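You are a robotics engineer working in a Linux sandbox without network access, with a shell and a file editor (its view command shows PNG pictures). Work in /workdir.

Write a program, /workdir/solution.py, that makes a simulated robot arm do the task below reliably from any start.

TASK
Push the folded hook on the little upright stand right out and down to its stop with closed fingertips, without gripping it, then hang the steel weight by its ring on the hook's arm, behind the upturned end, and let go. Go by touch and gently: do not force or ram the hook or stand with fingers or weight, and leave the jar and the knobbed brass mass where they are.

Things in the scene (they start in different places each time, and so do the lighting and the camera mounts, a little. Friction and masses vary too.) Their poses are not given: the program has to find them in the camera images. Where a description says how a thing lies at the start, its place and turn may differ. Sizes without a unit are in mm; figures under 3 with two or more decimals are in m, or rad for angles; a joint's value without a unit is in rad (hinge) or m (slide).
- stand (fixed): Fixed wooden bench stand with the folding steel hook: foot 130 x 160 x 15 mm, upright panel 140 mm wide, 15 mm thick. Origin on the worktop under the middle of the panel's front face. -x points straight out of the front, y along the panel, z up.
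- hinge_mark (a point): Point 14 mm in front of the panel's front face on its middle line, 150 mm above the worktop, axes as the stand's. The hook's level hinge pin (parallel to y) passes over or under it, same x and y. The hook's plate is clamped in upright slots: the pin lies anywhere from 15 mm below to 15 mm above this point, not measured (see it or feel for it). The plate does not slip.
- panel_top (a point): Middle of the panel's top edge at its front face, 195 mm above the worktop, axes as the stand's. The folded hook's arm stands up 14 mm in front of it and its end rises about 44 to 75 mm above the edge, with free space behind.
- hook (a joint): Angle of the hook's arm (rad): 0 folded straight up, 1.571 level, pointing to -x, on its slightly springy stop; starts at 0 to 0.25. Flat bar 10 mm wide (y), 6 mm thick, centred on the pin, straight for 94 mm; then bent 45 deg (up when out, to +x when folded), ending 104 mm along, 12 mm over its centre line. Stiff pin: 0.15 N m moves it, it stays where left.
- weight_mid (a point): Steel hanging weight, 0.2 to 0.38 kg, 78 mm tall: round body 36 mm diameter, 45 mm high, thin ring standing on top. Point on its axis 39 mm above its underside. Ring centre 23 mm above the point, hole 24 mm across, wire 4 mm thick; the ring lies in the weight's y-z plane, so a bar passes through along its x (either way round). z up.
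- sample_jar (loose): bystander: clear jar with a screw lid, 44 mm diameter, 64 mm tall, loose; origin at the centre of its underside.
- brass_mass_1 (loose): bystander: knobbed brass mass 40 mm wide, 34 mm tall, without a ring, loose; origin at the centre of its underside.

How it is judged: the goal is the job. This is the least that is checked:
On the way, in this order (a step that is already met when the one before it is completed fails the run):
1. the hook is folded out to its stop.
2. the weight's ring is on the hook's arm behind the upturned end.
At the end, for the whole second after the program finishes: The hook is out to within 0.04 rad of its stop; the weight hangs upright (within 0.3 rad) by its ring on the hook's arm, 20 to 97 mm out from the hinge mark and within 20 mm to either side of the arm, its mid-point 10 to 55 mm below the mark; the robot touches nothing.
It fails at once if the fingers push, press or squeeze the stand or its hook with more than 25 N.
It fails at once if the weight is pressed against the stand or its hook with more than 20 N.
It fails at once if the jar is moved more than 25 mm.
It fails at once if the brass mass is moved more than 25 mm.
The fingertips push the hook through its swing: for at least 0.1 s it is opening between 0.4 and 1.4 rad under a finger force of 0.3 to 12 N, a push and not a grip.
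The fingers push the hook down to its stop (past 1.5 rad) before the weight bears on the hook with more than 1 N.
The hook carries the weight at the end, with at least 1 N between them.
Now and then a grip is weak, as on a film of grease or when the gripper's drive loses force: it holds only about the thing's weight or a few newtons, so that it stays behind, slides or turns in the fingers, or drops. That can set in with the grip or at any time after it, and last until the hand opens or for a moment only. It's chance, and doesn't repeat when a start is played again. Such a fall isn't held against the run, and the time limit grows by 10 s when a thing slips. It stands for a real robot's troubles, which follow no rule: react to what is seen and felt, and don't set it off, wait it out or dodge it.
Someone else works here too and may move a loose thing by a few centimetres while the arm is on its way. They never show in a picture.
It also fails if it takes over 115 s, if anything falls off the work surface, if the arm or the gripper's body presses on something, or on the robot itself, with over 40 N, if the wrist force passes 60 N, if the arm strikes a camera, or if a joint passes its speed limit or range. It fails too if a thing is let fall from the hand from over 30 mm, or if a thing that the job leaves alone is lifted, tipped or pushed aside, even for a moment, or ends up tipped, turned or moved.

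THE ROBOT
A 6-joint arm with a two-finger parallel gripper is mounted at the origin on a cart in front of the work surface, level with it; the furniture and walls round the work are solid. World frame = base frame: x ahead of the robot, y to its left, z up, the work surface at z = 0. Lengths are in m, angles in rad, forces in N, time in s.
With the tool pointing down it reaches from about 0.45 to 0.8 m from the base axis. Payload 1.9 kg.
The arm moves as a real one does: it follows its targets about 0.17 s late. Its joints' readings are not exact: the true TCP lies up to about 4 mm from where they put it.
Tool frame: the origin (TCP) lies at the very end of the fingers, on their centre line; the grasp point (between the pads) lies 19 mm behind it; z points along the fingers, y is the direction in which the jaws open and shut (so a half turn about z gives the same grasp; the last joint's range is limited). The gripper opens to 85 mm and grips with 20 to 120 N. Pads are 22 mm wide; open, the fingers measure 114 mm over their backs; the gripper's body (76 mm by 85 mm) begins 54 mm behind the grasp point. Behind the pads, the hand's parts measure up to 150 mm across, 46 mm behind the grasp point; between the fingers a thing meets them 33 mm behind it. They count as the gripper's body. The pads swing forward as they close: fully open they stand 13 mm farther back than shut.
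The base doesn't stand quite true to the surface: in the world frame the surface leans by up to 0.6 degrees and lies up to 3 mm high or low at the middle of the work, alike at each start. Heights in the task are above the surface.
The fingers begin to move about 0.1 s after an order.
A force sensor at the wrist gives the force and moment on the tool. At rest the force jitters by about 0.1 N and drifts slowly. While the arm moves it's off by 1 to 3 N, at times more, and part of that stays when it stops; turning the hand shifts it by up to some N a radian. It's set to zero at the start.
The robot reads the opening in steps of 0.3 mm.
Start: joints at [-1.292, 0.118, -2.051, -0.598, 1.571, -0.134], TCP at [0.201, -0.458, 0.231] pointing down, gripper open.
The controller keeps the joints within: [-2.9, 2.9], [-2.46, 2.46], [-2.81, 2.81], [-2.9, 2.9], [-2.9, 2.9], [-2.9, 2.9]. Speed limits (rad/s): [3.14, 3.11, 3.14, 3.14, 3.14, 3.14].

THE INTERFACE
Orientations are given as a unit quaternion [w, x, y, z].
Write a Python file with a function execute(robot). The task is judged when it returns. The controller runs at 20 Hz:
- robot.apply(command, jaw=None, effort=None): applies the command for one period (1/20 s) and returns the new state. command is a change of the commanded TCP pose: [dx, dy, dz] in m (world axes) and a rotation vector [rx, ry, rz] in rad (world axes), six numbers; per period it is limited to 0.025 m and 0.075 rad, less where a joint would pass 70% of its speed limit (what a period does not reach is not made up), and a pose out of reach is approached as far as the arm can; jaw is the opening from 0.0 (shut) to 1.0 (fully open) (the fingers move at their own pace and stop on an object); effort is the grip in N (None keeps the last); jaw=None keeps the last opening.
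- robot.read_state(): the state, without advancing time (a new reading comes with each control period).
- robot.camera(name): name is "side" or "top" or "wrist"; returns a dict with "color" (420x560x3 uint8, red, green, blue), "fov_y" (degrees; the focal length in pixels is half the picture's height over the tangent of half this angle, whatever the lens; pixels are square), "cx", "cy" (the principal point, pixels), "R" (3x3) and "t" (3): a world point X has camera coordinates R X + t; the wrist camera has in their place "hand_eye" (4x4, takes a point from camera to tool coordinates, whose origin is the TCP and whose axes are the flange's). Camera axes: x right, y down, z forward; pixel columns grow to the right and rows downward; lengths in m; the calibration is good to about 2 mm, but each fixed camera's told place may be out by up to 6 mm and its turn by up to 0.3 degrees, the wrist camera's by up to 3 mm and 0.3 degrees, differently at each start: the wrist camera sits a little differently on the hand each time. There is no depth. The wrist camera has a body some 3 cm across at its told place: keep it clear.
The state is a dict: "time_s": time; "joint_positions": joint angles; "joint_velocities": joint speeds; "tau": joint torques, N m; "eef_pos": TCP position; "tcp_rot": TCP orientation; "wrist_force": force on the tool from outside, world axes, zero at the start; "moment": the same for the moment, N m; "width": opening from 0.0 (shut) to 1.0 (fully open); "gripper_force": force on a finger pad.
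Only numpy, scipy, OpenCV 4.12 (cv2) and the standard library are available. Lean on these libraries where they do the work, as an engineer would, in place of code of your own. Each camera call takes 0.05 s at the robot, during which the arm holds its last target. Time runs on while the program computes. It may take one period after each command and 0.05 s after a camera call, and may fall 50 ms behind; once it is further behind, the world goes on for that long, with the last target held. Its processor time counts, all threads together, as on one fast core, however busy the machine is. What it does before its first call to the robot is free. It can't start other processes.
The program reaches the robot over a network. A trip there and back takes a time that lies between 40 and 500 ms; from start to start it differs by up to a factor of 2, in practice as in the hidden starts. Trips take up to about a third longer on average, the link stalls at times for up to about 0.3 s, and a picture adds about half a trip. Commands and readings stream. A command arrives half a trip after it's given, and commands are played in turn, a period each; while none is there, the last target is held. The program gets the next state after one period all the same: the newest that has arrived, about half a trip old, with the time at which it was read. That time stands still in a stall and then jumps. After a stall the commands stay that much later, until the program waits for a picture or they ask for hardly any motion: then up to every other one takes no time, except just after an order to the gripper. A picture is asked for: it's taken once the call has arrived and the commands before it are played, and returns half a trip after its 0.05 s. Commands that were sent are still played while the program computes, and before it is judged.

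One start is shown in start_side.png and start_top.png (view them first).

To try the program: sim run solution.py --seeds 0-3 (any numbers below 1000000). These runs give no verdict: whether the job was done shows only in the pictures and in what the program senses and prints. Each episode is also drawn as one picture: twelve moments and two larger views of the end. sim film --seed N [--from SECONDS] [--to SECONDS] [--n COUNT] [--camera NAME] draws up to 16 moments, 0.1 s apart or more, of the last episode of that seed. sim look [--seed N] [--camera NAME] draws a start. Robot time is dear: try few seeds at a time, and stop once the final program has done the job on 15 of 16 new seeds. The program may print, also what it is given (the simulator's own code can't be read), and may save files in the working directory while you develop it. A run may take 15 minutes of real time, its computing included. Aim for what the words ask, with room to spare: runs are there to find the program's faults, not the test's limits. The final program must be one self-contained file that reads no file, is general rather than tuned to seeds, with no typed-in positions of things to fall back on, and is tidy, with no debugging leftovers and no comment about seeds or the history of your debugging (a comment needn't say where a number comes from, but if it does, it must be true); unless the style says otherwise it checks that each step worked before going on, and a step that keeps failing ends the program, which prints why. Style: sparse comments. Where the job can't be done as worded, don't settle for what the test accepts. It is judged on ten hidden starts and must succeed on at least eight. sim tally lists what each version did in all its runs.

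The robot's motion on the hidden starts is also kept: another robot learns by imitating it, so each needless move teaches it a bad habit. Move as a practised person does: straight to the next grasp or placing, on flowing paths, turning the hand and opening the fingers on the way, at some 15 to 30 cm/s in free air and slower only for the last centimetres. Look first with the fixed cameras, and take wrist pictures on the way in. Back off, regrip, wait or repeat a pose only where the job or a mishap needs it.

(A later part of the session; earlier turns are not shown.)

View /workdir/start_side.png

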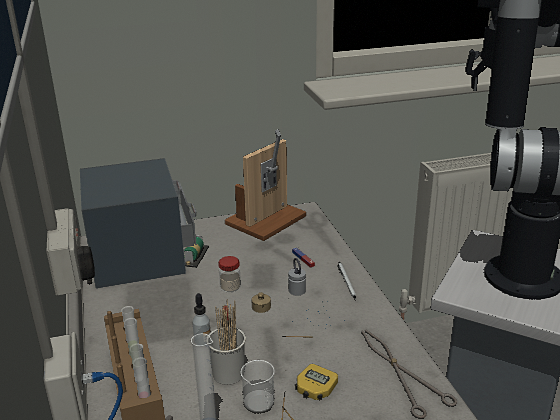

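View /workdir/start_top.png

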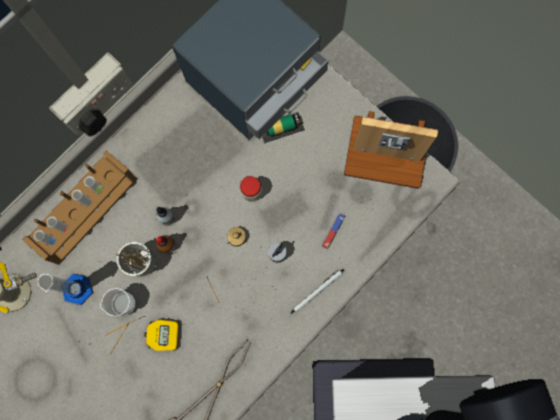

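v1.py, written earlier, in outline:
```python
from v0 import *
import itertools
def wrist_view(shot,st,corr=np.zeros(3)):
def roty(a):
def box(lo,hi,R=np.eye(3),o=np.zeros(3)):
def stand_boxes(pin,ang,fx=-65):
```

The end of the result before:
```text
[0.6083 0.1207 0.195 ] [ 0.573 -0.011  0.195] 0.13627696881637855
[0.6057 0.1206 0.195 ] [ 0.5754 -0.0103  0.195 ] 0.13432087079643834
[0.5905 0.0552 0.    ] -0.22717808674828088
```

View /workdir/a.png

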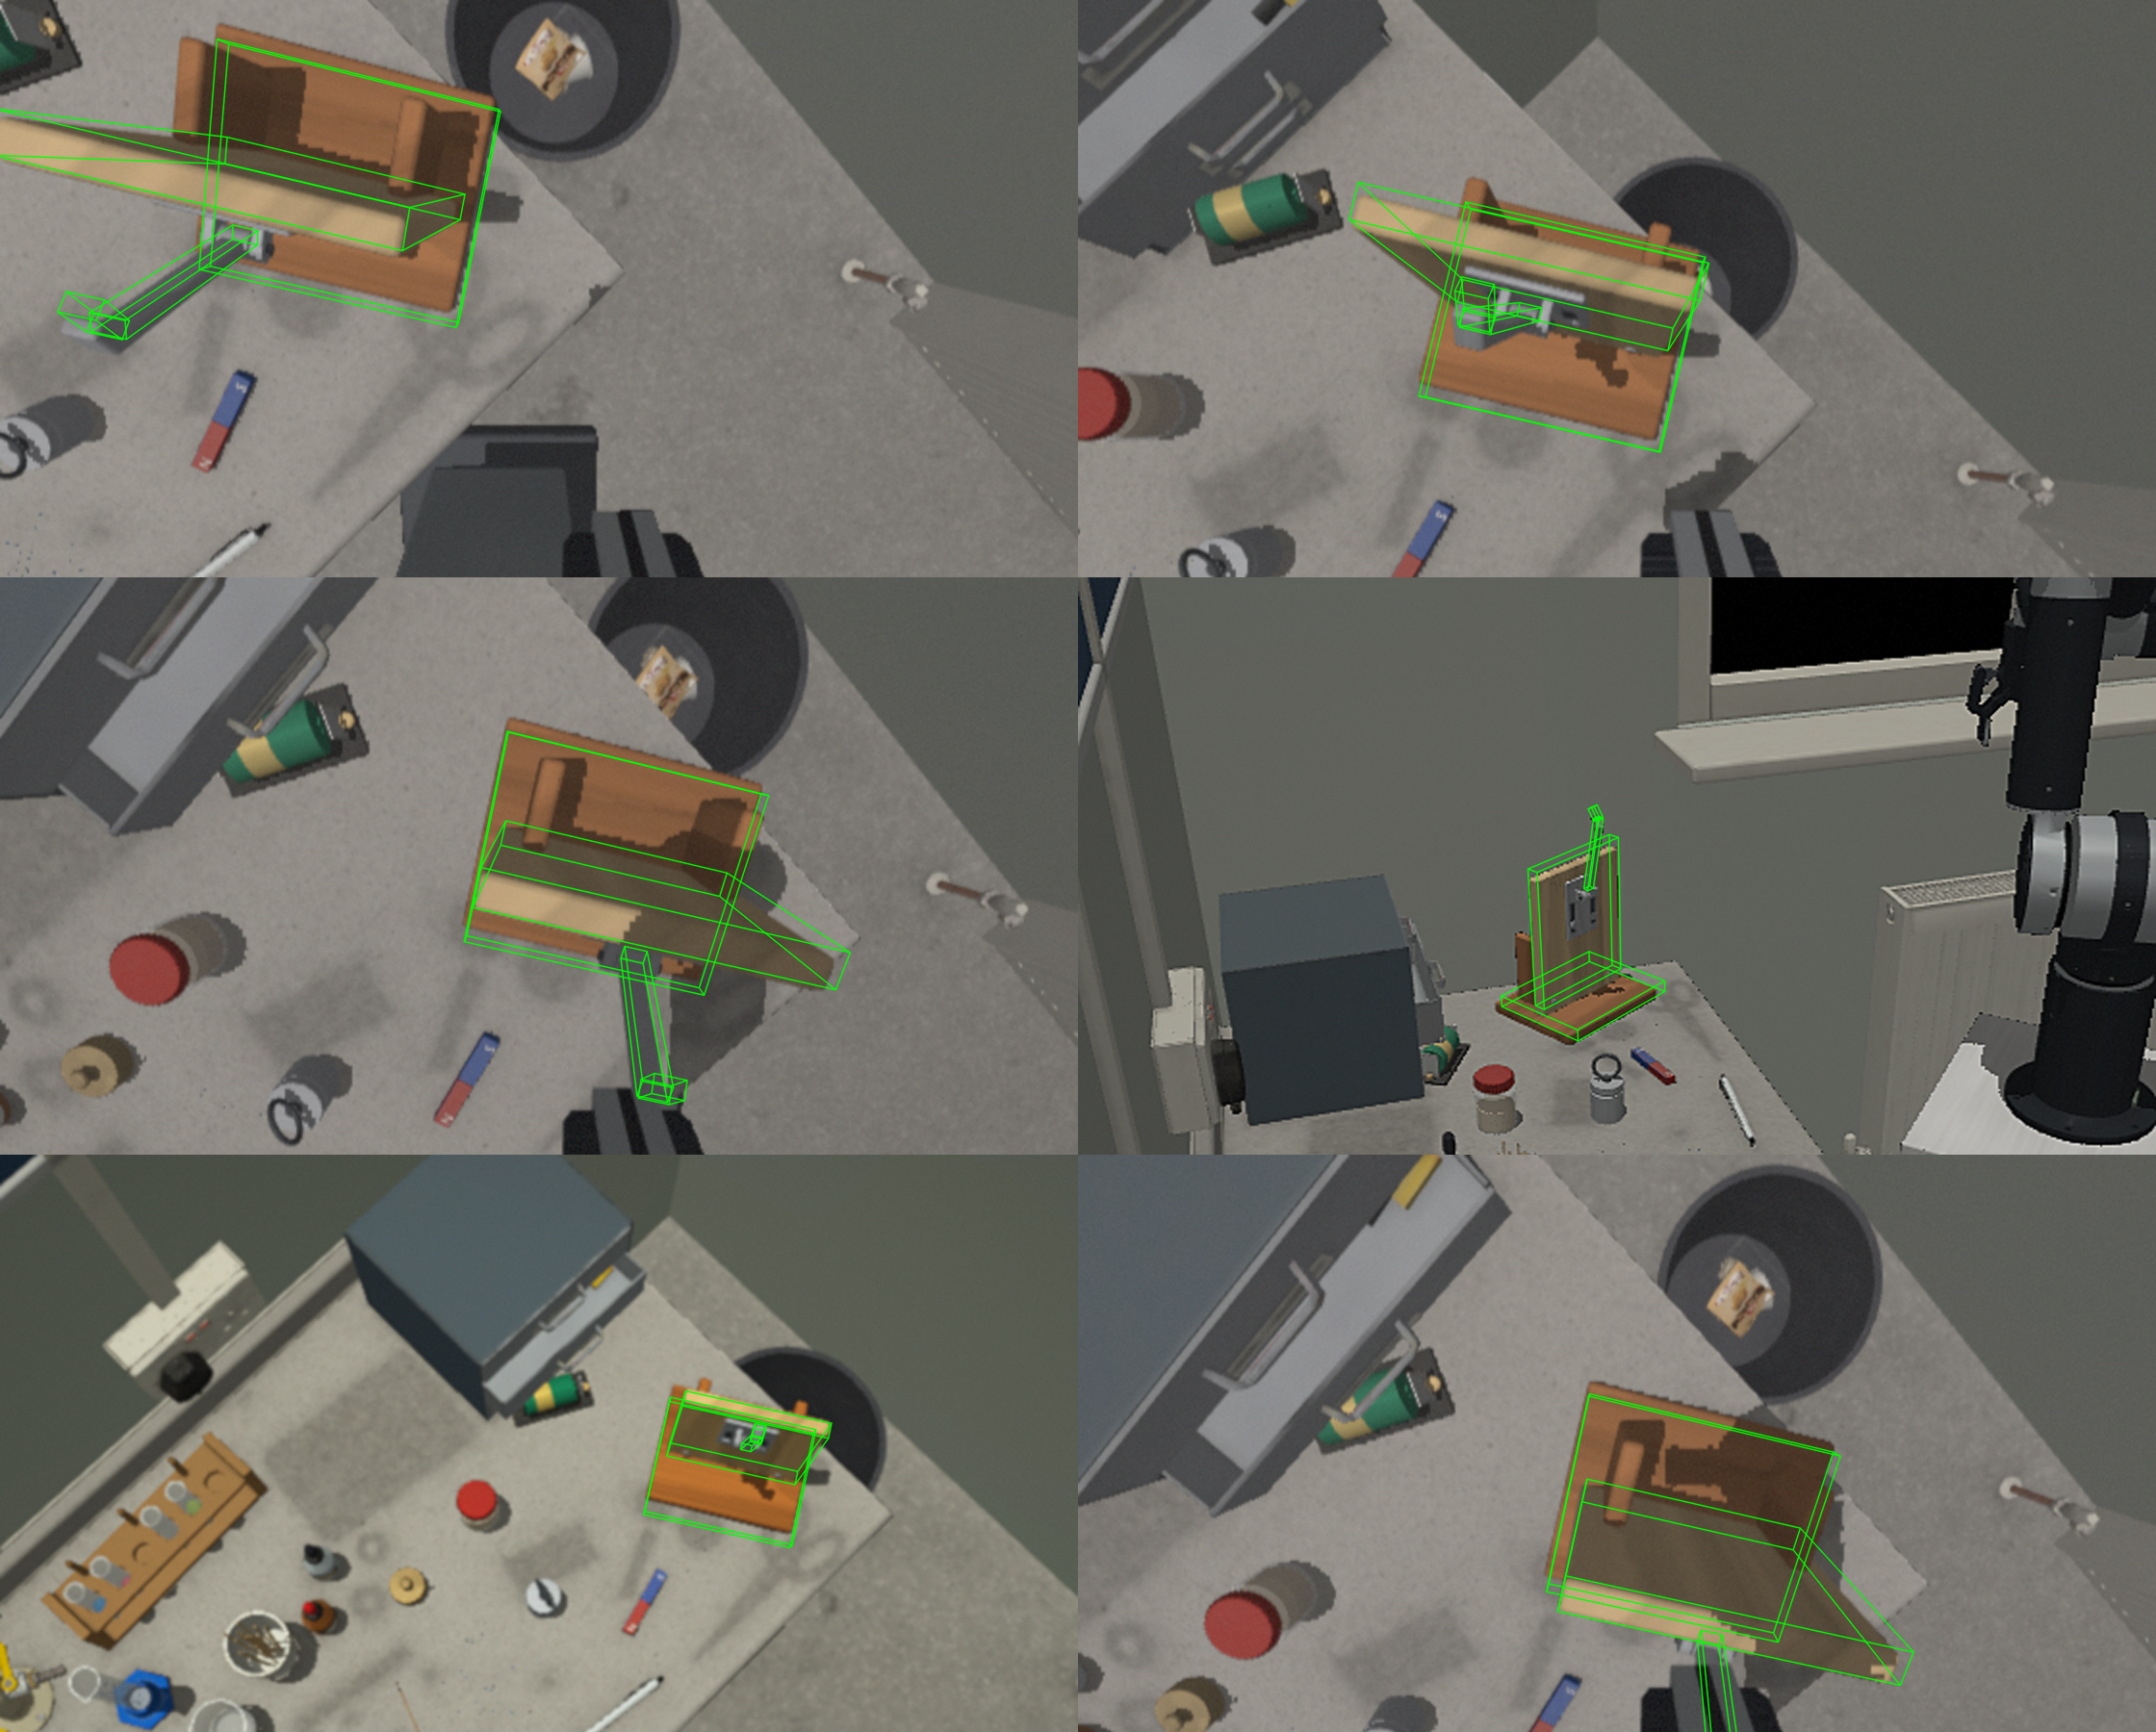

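```bash
cd /workdir; python3 - <<'E'
from v1 import *
log,shots=pickle.load(open('data/ex0.pkl','rb'))
V=[wrist_view(s[1],s[2]) if s[0]=='wrist' else View(s[1]) for s in shots]
print(V[10].at((356,267),.062),V[11].at((41,181),.062),V[8].at((337,221),.062))
a=V[11].at((52,165),.062)-V[11].at((30,198),.062);print(np.arctan2(a[1],a[0]))
a=V[0].at((277,223),.07)-V[0].at((288,237),.07);print(np.arctan2(a[1],a[0]))
D=[pickle.load(open(f'data/s{i}.pkl','rb')) for i in range(8)]
cv2.imwrite('a.png',np.vstack([np.hstack([cv2.resize(cv2.convertScaleAbs(d['wrist']['color'][265:400,160:520,::-1],alpha=1.8),None,fx=2.5,fy=2.5,interpolation=cv2.INTER_CUBIC) for d in D[i:i+2]]) for i in range(0,8,2)]))
E
```

View /workdir/a.png

```text
[0.4403767  0.25329253 0.062     ] [0.44326601 0.25644797 0.062     ] [0.44306873 0.25651121 0.062     ]
-0.7072854904299903
0.6625232585148877
```

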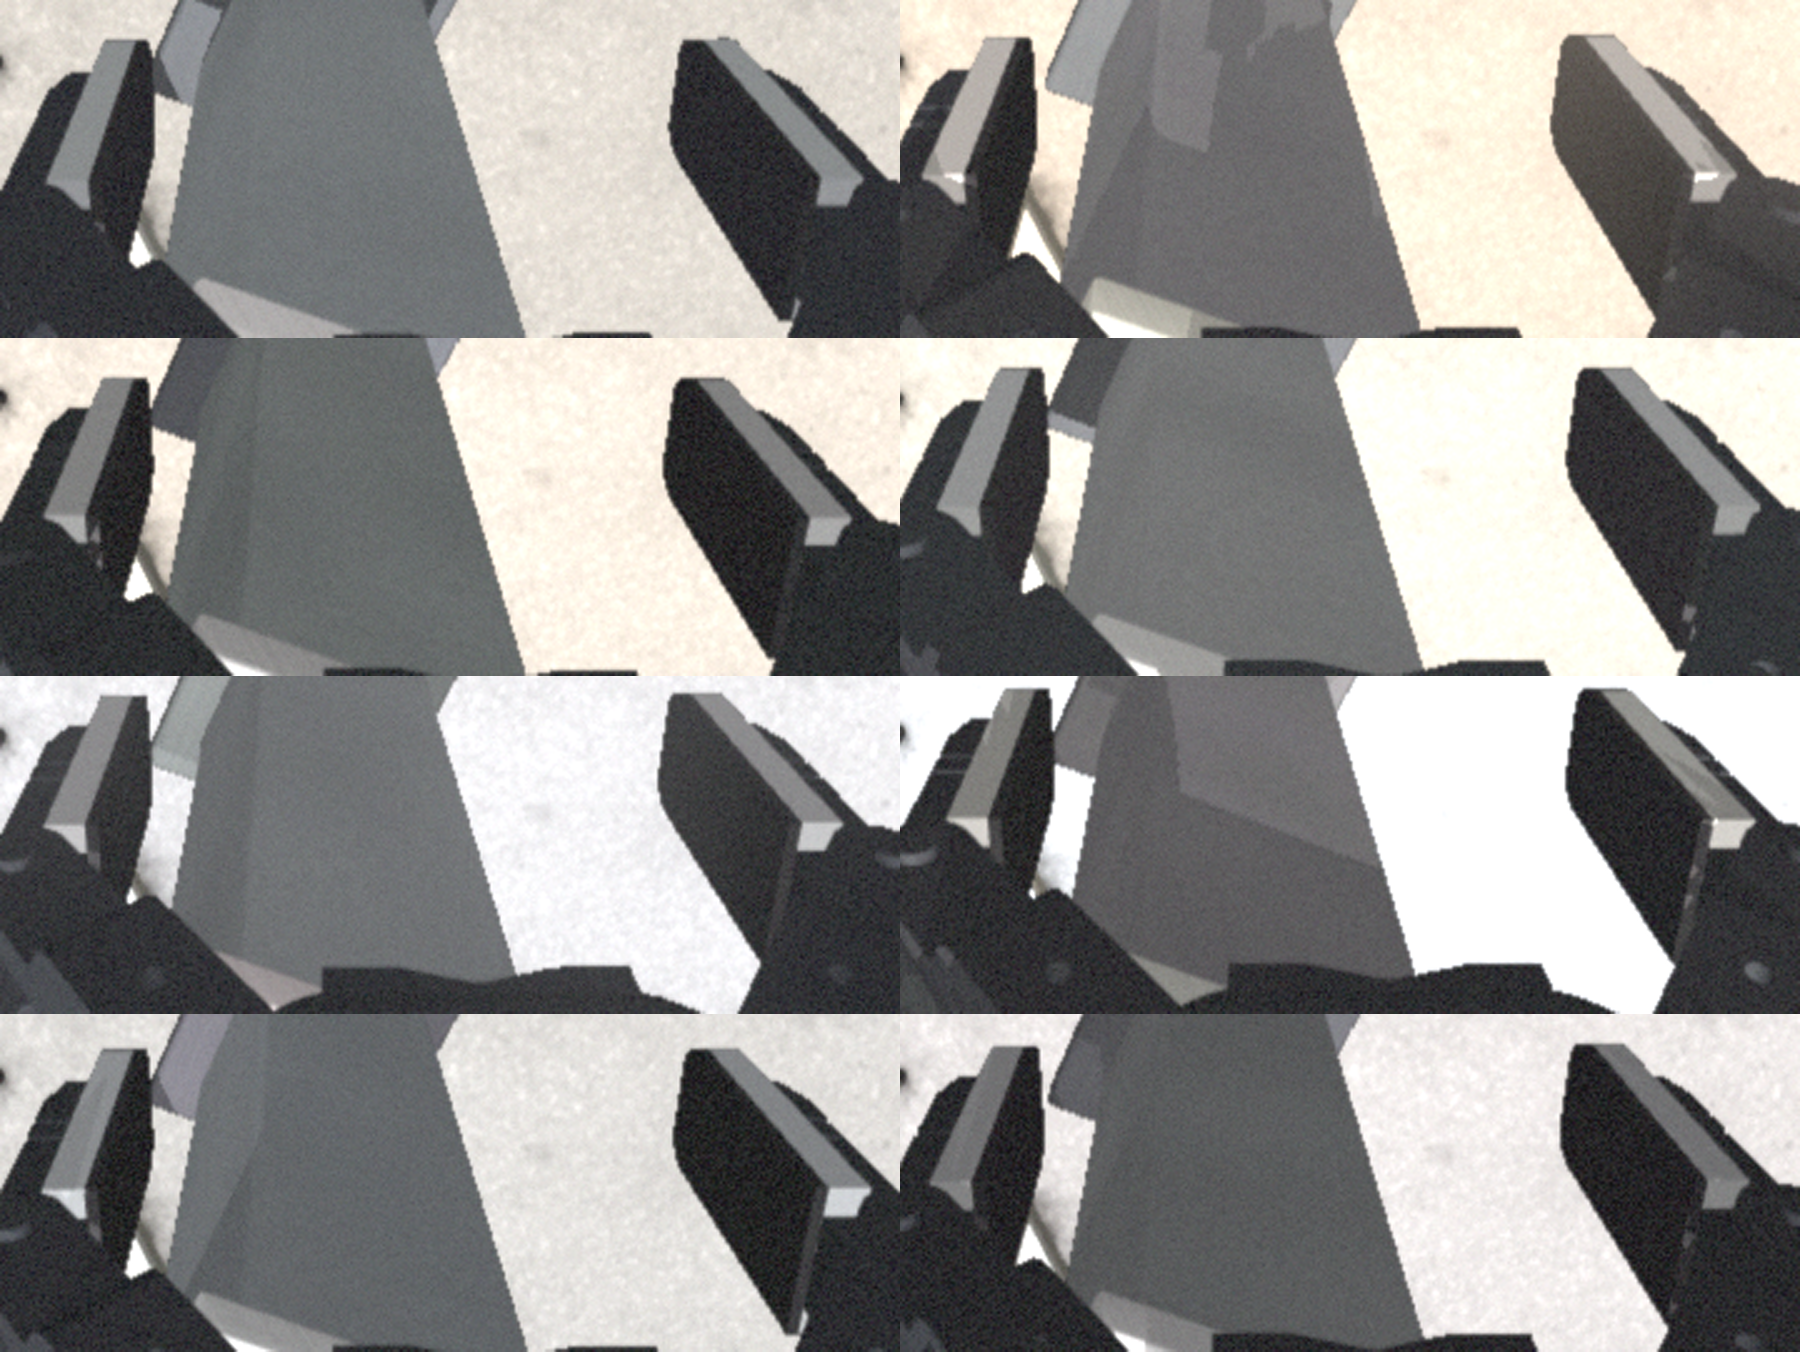

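```bash
cd /workdir; cat > explore2.py <<'E'
import numpy as np, pickle, os, sys
from scipy.spatial.transform import Rotation as Rot
def down(yaw,pitch=0,roll=0): return Rot.from_euler('z',yaw)*Rot.from_euler('y',pitch)*Rot.from_euler('x',np.pi+roll)
def execute(robot):
    s=robot.read_state(); log=[]; shots=[]; tag=['']
    p=np.array(s['eef_pos']); q=s['tcp_rot']; R=Rot.from_quat([*q[1:],q[0]])
    def go(p1,R1,T,jaw=None,lin=False,stop=None):
        nonlocal p,R
        n=int(T*20); dp=np.array(p1)-p; dr=(R1*R.inv()).as_rotvec(); u=np.linspace(0,1,n+1); u=np.diff(u if lin else u**3*(10-15*u+6*u*u))
        for k in u:
            p=p+dp*k; st=robot.apply(np.r_[dp*k,dr*k],jaw,60); log.append((tag[0],p.copy(),st))
            if stop and stop(st): break
        R=R1
    def snap(name='wrist'):
        for k in range(6): st=robot.apply(np.zeros(6)); log.append((tag[0],p.copy(),st))
        c=robot.camera(name); shots.append((name,c,robot.read_state(),p.copy(),R.as_matrix()))
    for n in('top','side','wrist'): shots.append((n,robot.camera(n),robot.read_state(),p.copy(),R.as_matrix()))
    yaw=-.227; S=lambda x,y,z: np.array([.5895,.055,0])+Rot.from_euler('z',yaw).apply([x,y,z])
    D=down(yaw)
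    go(S(-.02,-.08,.30),D,2.5,0.0); snap()
    go(S(.025,0,.28),D,1.); go(S(.025,0,.215),D,1.); snap(); tag[0]='swing'
    go(S(-.06,0,.212),D,2,lin=True); go(S(-.085,0,.185),D,1,lin=True); snap('side'); tag[0]='press'
    f0=robot.read_state()['wrist_force']
    go(S(-.085,0,.13),D,11,lin=True,stop=lambda s:s['wrist_force'][2]-f0[2]>5); snap('side'); tag[0]='up'
    go(S(-.085,0,.19),D,1.5); tag[0]='';snap()
    go(S(-.12,.1,.21),D,1.5,.75); snap()
    G=down(-.97)
    go([.443,.2555,.11],G,2.); snap()
    tag[0]='grasp'
    go([.443,.2555,.030],G,1.5); snap(); go(p,G,1.,0.0); snap(); tag[0]='lift'
    go([.443,.2555,.12],G,1.5); snap(); tag[0]='carry'
    go(S(-.16,0,.125),D,2.); snap(); snap('side')
    go(S(-.135,0,.125),D,1.); snap(); snap('side')
    pickle.dump((log,shots),open('/workdir/data/ex.pkl','wb'))
E
sim run explore2.py --seeds 0; mv data/ex.pkl data/ex1.pkl
python3 - <<'E'
import pickle,cv2,numpy as np
log,shots=pickle.load(open('/workdir/data/ex1.pkl','rb'))
ims=[s[1]['color'][...,::-1] if s[0]=='wrist' else cv2.resize(s[1]['color'][90:240,180:380,::-1],(560,420),interpolation=cv2.INTER_CUBIC) for s in shots[3:]]; ims+= [ims[0]*0]*(16-len(ims))
cv2.imwrite('/workdir/b.png',np.vstack([np.hstack(ims[i:i+4]) for i in range(0,16,4)]))
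np.set_printoptions(precision=4,suppress=True,linewidth=200)
for s in shots: print(s[0],s[2]['time_s'],s[2]['eef_pos']-s[3],s[2]['wrist_force'],s[2]['width'],s[2]['gripper_force'])
for i,(t,p,s) in enumerate(log):
  if t in('swing','up','lift') and i%3==0 or t=='press' and (i%6==0 or log[min(i+25,len(log)-1)][0]!='press'): print(t,s['time_s'],p,s['eef_pos'],s['wrist_force'].round(2),round(s['width'],3),round(s['gripper_force'],1))
E
```

View /workdir/b.png

```text
seed 0: ran (39.93 s)
  peaks (forces smoothed over 0.04 s; joint_speed as a share of its limit): {'wrist_N': 39.82, 'joint_speed': 0.31}
seed 0 drawn, picture: /workdir/pics/film_28_0.png
1 run
top 0.35 [-0.  0. -0.] [0.0957 0.2079 0.0323] 0.9991803278688525 0.0
side 0.9167 [ 0.  0. -0.] [0.098  0.1686 0.0838] 0.9991803278688525 0.0
wrist 1.4 [ 0.  0. -0.] [ 0.087   0.0457 -0.0971] 0.9991803278688525 0.0
wrist 4.7167 [-0.0001 -0.0004  0.0006] [-0.809  -0.0695 -0.2145] 0.0 0.0
wrist 7.6 [ 0.0002 -0.0002  0.0008] [-0.2454  0.0765 -0.1447] 0.0 0.0
side 11.4083 [ 0.0002 -0.0003  0.0011] [ 0.4879 -0.868   0.621 ] 0.0 0.6750454200664535
side 18.0167 [0.0004 0.0001 0.0024] [-28.0448   3.0181  28.5799] 0.0 14.726943871937692
wrist 20.4167 [ 0.     -0.0001  0.0004] [-0.6035  0.1471  0.0944] 0.0 0.0
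wrist 22.7833 [ 0.0001 -0.0004  0.0006] [-0.3052  0.0537 -0.2323] 0.7509367681498827 0.0
wrist 25.6333 [ 0.0002 -0.0002  0.0007] [-0.1059  0.022   0.2642] 0.7509367681498827 0.0
wrist 28.0 [-0.0001 -0.0003  0.0006] [-0.516   0.2427  0.0367] 0.7509367681498827 0.0
wrist 29.8083 [ 0.0003 -0.0002  0.0008] [-0.6631  0.2734  5.6327] 0.38788056206088994 58.51042081887499
wrist 32.1917 [-0.0001 -0.0003  0.0002] [-0.1113  0.2228 -2.6245] 0.38788056206088994 58.51420441676055
wrist 35.025 [ 0.     -0.0002  0.0005] [-0.2739  0.3967 -2.4714] 0.38788056206088994 58.508867710606864
side 35.85 [ 0.0001 -0.0002  0.0005] [-0.4656  0.1878 -2.5059] 0.38788056206088994 58.508928060446124
wrist 37.6417 [ 0.     -0.0001  0.0005] [-0.4707 -0.4926 -2.5245] 0.38788056206088994 58.51421436009332
side 38.4583 [ 0.0001 -0.0001  0.0005] [-0.4439 -0.3917 -2.3979] 0.38788056206088994 58.51469627065853
swing 7.6333 [0.6118 0.0499 0.2149] [0.614  0.0492 0.2158] [-0.18  0.09 -0.07] 0.0 0.0
swing 7.825 [0.6056 0.0513 0.2147] [0.6139 0.0492 0.2155] [-0.15  0.23 -0.27] 0.0 0.0
swing 7.9667 [0.5994 0.0527 0.2145] [0.6139 0.0492 0.2155] [-0.15  0.17 -0.25] 0.0 0.0
swing 8.125 [0.5932 0.0542 0.2142] [0.6116 0.0493 0.2129] [-0.62  0.09 -0.09] 0.0 0.0
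swing 8.2833 [0.5869 0.0556 0.214 ] [0.6063 0.0507 0.213 ] [-0.44  0.01 -0.13] 0.0 0.0
swing 8.425 [0.5807 0.057  0.2138] [0.6008 0.0521 0.2144] [-0.65 -0.24  0.2 ] 0.0 0.0
swing 8.5167 [0.5745 0.0585 0.2136] [0.597  0.053  0.2146] [-0.71  0.25 -0.16] 0.0 0.0
swing 8.7333 [0.5683 0.0599 0.2134] [0.5881 0.0551 0.2145] [0.16 0.11 0.2 ] 0.0 0.0
swing 8.875 [0.5621 0.0613 0.2131] [0.5822 0.0564 0.2143] [-0.66 -0.05 -0.66] 0.0 0.0
swing 9.0167 [0.5559 0.0628 0.2129] [0.5764 0.0578 0.2142] [ 0.67 -0.61 -0.24] 0.0 0.0
swing 9.15 [0.5497 0.0642 0.2127] [0.5711 0.0589 0.2141] [ 2.67 -0.42 -1.21] 0.0 1.2
swing 9.2667 [0.5435 0.0656 0.2125] [0.5669 0.0599 0.214 ] [ 2.76 -0.56 -0.72] 0.0 1.2
swing 9.45 [0.5373 0.0671 0.2122] [0.5599 0.0615 0.2136] [ 2.29 -0.63 -0.7 ] 0.0 1.1
swing 9.625 [0.531  0.0685 0.212 ] [0.5527 0.0632 0.2134] [ 2.89 -0.62 -0.1 ] 0.0 1.1
swing 9.775 [0.5274 0.0693 0.208 ] [0.5466 0.0647 0.2132] [ 1.95 -0.81 -0.21] 0.0 1.0
swing 9.925 [0.5237 0.0702 0.2039] [0.5405 0.0661 0.2129] [ 2.05 -0.55  0.05] 0.0 0.9
swing 10.0667 [0.5201 0.071  0.1999] [0.5347 0.0674 0.2127] [ 1.74 -0.21 -0.1 ] 0.0 0.9
swing 10.2333 [0.5164 0.0719 0.1958] [0.5295 0.0687 0.2104] [ 1.36 -0.21  0.33] 0.0 0.9
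swing 10.375 [0.5128 0.0727 0.1917] [0.5257 0.0696 0.2064] [1.81 0.01 0.56] 0.0 0.9
swing 10.5083 [0.5091 0.0736 0.1877] [0.5225 0.0703 0.2028] [ 1.73 -0.07  0.8 ] 0.0 0.9
swing 10.6583 [0.5067 0.0741 0.185 ] [0.5188 0.0711 0.1988] [ 2.35 -0.99  1.06] 0.0 0.9
swing 10.8333 [0.5067 0.0741 0.185 ] [0.5145 0.072  0.1941] [ 1.21 -0.63  0.95] 0.0 0.8
press 11.4583 [0.5067 0.0741 0.1847] [0.5069 0.0738 0.1861] [ 0.66 -0.74  0.76] -0.0 0.7
press 11.7833 [0.5067 0.0741 0.1832] [0.5069 0.0739 0.1861] [ 1.   -0.66  0.62] -0.0 0.7
press 12.05 [0.5067 0.0741 0.1817] [0.5067 0.0739 0.1853] [-1.33  0.03  1.18] -0.0 0.8
press 12.3833 [0.5067 0.0741 0.1802] [0.5067 0.0738 0.1833] [-1.74  0.6   1.95] -0.0 0.8
press 12.6833 [0.5067 0.0741 0.1787] [0.5068 0.0739 0.1818] [-1.39  0.29  1.73] -0.0 0.8
press 12.975 [0.5067 0.0741 0.1772] [0.5068 0.0738 0.1803] [-1.12  0.19  2.02] -0.0 0.8
press 13.2667 [0.5067 0.0741 0.1757] [0.5068 0.0739 0.179 ] [-1.53  0.23  1.84] -0.0 0.8
press 13.5083 [0.5067 0.0741 0.1742] [0.5067 0.0739 0.1777] [-1.86  0.43  2.02] -0.0 0.8
press 13.8583 [0.5067 0.0741 0.1727] [0.5068 0.0739 0.176 ] [-1.86  0.13  1.92] -0.0 0.8
press 14.1833 [0.5067 0.0741 0.1712] [0.5068 0.0739 0.1744] [-1.78  0.33  2.12] -0.0 0.8
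press 14.4833 [0.5067 0.0741 0.1697] [0.5067 0.0739 0.1729] [-1.83  0.25  2.01] -0.0 0.8
press 14.775 [0.5067 0.0741 0.1682] [0.5067 0.0741 0.1714] [-1.62 -0.39  1.75] -0.0 0.8
press 15.0333 [0.5067 0.0741 0.1667] [0.5067 0.0741 0.1701] [-1.73 -0.03  1.81] -0.0 0.8
press 15.325 [0.5067 0.0741 0.1652] [0.5067 0.0741 0.1687] [-1.96  0.16  1.8 ] -0.0 0.8
press 15.6667 [0.5067 0.0741 0.1637] [0.5067 0.0741 0.1669] [-1.5   0.15  1.48] -0.0 0.8
press 15.9583 [0.5067 0.0741 0.1622] [0.5067 0.0741 0.1655] [-1.82  0.62  1.61] -0.0 0.8
press 16.2667 [0.5067 0.0741 0.1607] [0.5067 0.0741 0.164 ] [-1.87  0.22  1.96] -0.0 0.8
press 16.2833 [0.5067 0.0741 0.1605] [0.5067 0.0741 0.1639] [-2.09  0.59  1.62] -0.0 0.8
press 16.3333 [0.5067 0.0741 0.1602] [0.5067 0.0741 0.1636] [-2.12  0.48  1.98] -0.0 0.8
press 16.3833 [0.5067 0.0741 0.16  ] [0.5067 0.0741 0.1634] [-2.3   0.4   1.95] -0.0 0.8
press 16.4 [0.5067 0.0741 0.1597] [0.5067 0.0741 0.1633] [-2.44  0.28  1.8 ] -0.0 0.8
press 16.525 [0.5067 0.0741 0.1595] [0.5067 0.0741 0.1627] [-1.91  0.72  1.86] -0.0 0.8
press 16.575 [0.5067 0.0741 0.1592] [0.5067 0.0741 0.1624] [-1.92  0.56  1.63] -0.0 0.8
press 16.625 [0.5067 0.0741 0.159 ] [0.5067 0.0741 0.1622] [-1.92  0.64  1.61] -0.0 0.8
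press 16.6833 [0.5067 0.0741 0.1587] [0.5067 0.0741 0.1619] [-2.21  0.75  1.51] -0.0 0.8
press 16.7333 [0.5067 0.0741 0.1585] [0.5067 0.0741 0.1616] [-1.99  0.91  1.79] -0.0 0.8
press 16.75 [0.5067 0.0741 0.1582] [0.5067 0.0741 0.1615] [-2.18  0.86  1.62] -0.0 0.8
press 16.7833 [0.5067 0.0741 0.158 ] [0.5067 0.0741 0.1614] [-2.08  0.55  1.54] -0.0 0.8
press 16.8333 [0.5067 0.0741 0.1577] [0.5067 0.0741 0.1611] [-1.96  0.71  1.46] -0.0 0.8
press 16.925 [0.5067 0.0741 0.1575] [0.5067 0.0741 0.1606] [-1.63  0.37  1.56] -0.0 0.8
press 16.975 [0.5067 0.0741 0.1572] [0.5067 0.0741 0.1604] [-2.    0.3   1.58] -0.0 0.8
press 17.0167 [0.5067 0.0741 0.157 ] [0.5067 0.0741 0.1602] [-1.93  0.44  1.69] -0.0 0.8
press 17.0667 [0.5067 0.0741 0.1567] [0.5067 0.0741 0.16  ] [-2.    0.3   1.71] -0.0 0.9
press 17.125 [0.5067 0.0741 0.1565] [0.5067 0.0741 0.1597] [-1.92  0.47  2.09] 0.0 0.9
press 17.175 [0.5067 0.0741 0.1562] [0.5068 0.0741 0.1595] [-4.06  0.93  4.41] 0.0 2.2
press 17.225 [0.5067 0.0741 0.156 ] [0.5068 0.0741 0.1593] [-6.46  0.95  6.87] 0.0 3.4
press 17.25 [0.5067 0.0741 0.156 ] [0.5068 0.0741 0.1593] [-7.9   1.34  7.98] 0.0 4.0
press 17.3 [0.5067 0.0741 0.156 ] [0.5068 0.0741 0.1592] [-9.72  1.28 10.02] 0.0 5.0
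press 17.375 [0.5067 0.0741 0.156 ] [0.5069 0.0741 0.1591] [-12.47   1.51  13.15] 0.0 6.7
press 17.425 [0.5067 0.0741 0.156 ] [0.5069 0.0741 0.159 ] [-14.7    1.71  15.35] 0.0 7.8
press 17.4667 [0.5067 0.0741 0.156 ] [0.5069 0.0742 0.1589] [-16.34   1.55  17.29] 0.0 8.7
press 17.5083 [0.5067 0.0741 0.156 ] [0.507  0.0742 0.1588] [-18.13   1.65  18.95] 0.0 9.7
up 18.1583 [0.5067 0.0741 0.1561] [0.5071 0.0742 0.1584] [-27.85   2.96  28.9 ] 0.0 14.7
up 18.2917 [0.5067 0.0741 0.1572] [0.5071 0.0742 0.1583] [-27.8    3.06  28.74] 0.0 14.7
up 18.375 [0.5067 0.0741 0.1601] [0.5071 0.0742 0.1584] [-28.     3.12  28.85] 0.0 14.7
up 18.625 [0.5067 0.0741 0.1649] [0.5071 0.0742 0.1584] [-27.84   2.93  28.5 ] 0.0 14.7
up 18.6833 [0.5067 0.0741 0.1709] [0.5071 0.0742 0.1584] [-27.94   3.04  28.89] 0.0 14.7
up 18.9 [0.5067 0.0741 0.1772] [0.5069 0.0742 0.1585] [-15.66   1.81  24.54] 0.0 12.7
up 19.0583 [0.5067 0.0741 0.1829] [0.5057 0.074  0.1597] [-0.41 -0.44 -0.1 ] 0.0 0.0
up 19.2167 [0.5067 0.0741 0.1871] [0.5053 0.0741 0.1653] [-0.86  0.5   0.46] 0.0 0.0
up 19.3667 [0.5067 0.0741 0.1893] [0.5064 0.0741 0.1736] [-1.03 -0.39 -0.85] 0.0 0.0
up 19.4833 [0.5067 0.0741 0.19  ] [0.5066 0.0741 0.1789] [-0.81  0.11 -0.25] 0.0 0.0
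lift 29.9083 [0.443  0.2555 0.0302] [0.4432 0.2553 0.0307] [-0.65  0.2   5.31] 0.388 58.5
lift 30.0417 [0.443  0.2555 0.0332] [0.4432 0.2553 0.0308] [-0.86 -0.01  5.56] 0.388 58.5
lift 30.15 [0.443  0.2555 0.041 ] [0.4432 0.2553 0.0307] [-0.83 -0.08  5.56] 0.388 58.5
lift 30.3833 [0.443  0.2555 0.0535] [0.4432 0.2553 0.0307] [-0.99  0.03 10.87] 0.388 59.2
lift 30.5 [0.443  0.2555 0.0694] [0.4432 0.2553 0.0307] [1.59 1.19 8.07] 0.388 58.8
lift 30.65 [0.443  0.2555 0.0861] [0.4424 0.2549 0.0308] [-0.01  0.46 -2.12] 0.388 58.4
lift 30.775 [0.443  0.2555 0.1011] [0.4421 0.2548 0.0352] [-0.47  0.82 -3.15] 0.388 58.5
lift 30.9833 [0.443  0.2555 0.1122] [0.4426 0.2551 0.0529] [-0.07  0.19 -2.44] 0.388 58.5
lift 31.125 [0.443  0.2555 0.1183] [0.4416 0.2546 0.0668] [-0.25  0.03 -2.87] 0.388 58.5
lift 31.25 [0.443  0.2555 0.12  ] [0.4418 0.2547 0.0806] [ 0.54  0.64 -3.6 ] 0.388 58.5
lift 31.3667 [0.443  0.2555 0.12  ] [0.4419 0.2548 0.093 ] [-0.8   0.11 -2.7 ] 0.388 58.5
lift 31.5333 [0.443  0.2555 0.12  ] [0.4421 0.2548 0.1075] [-0.01  0.49 -1.89] 0.388 58.5
```

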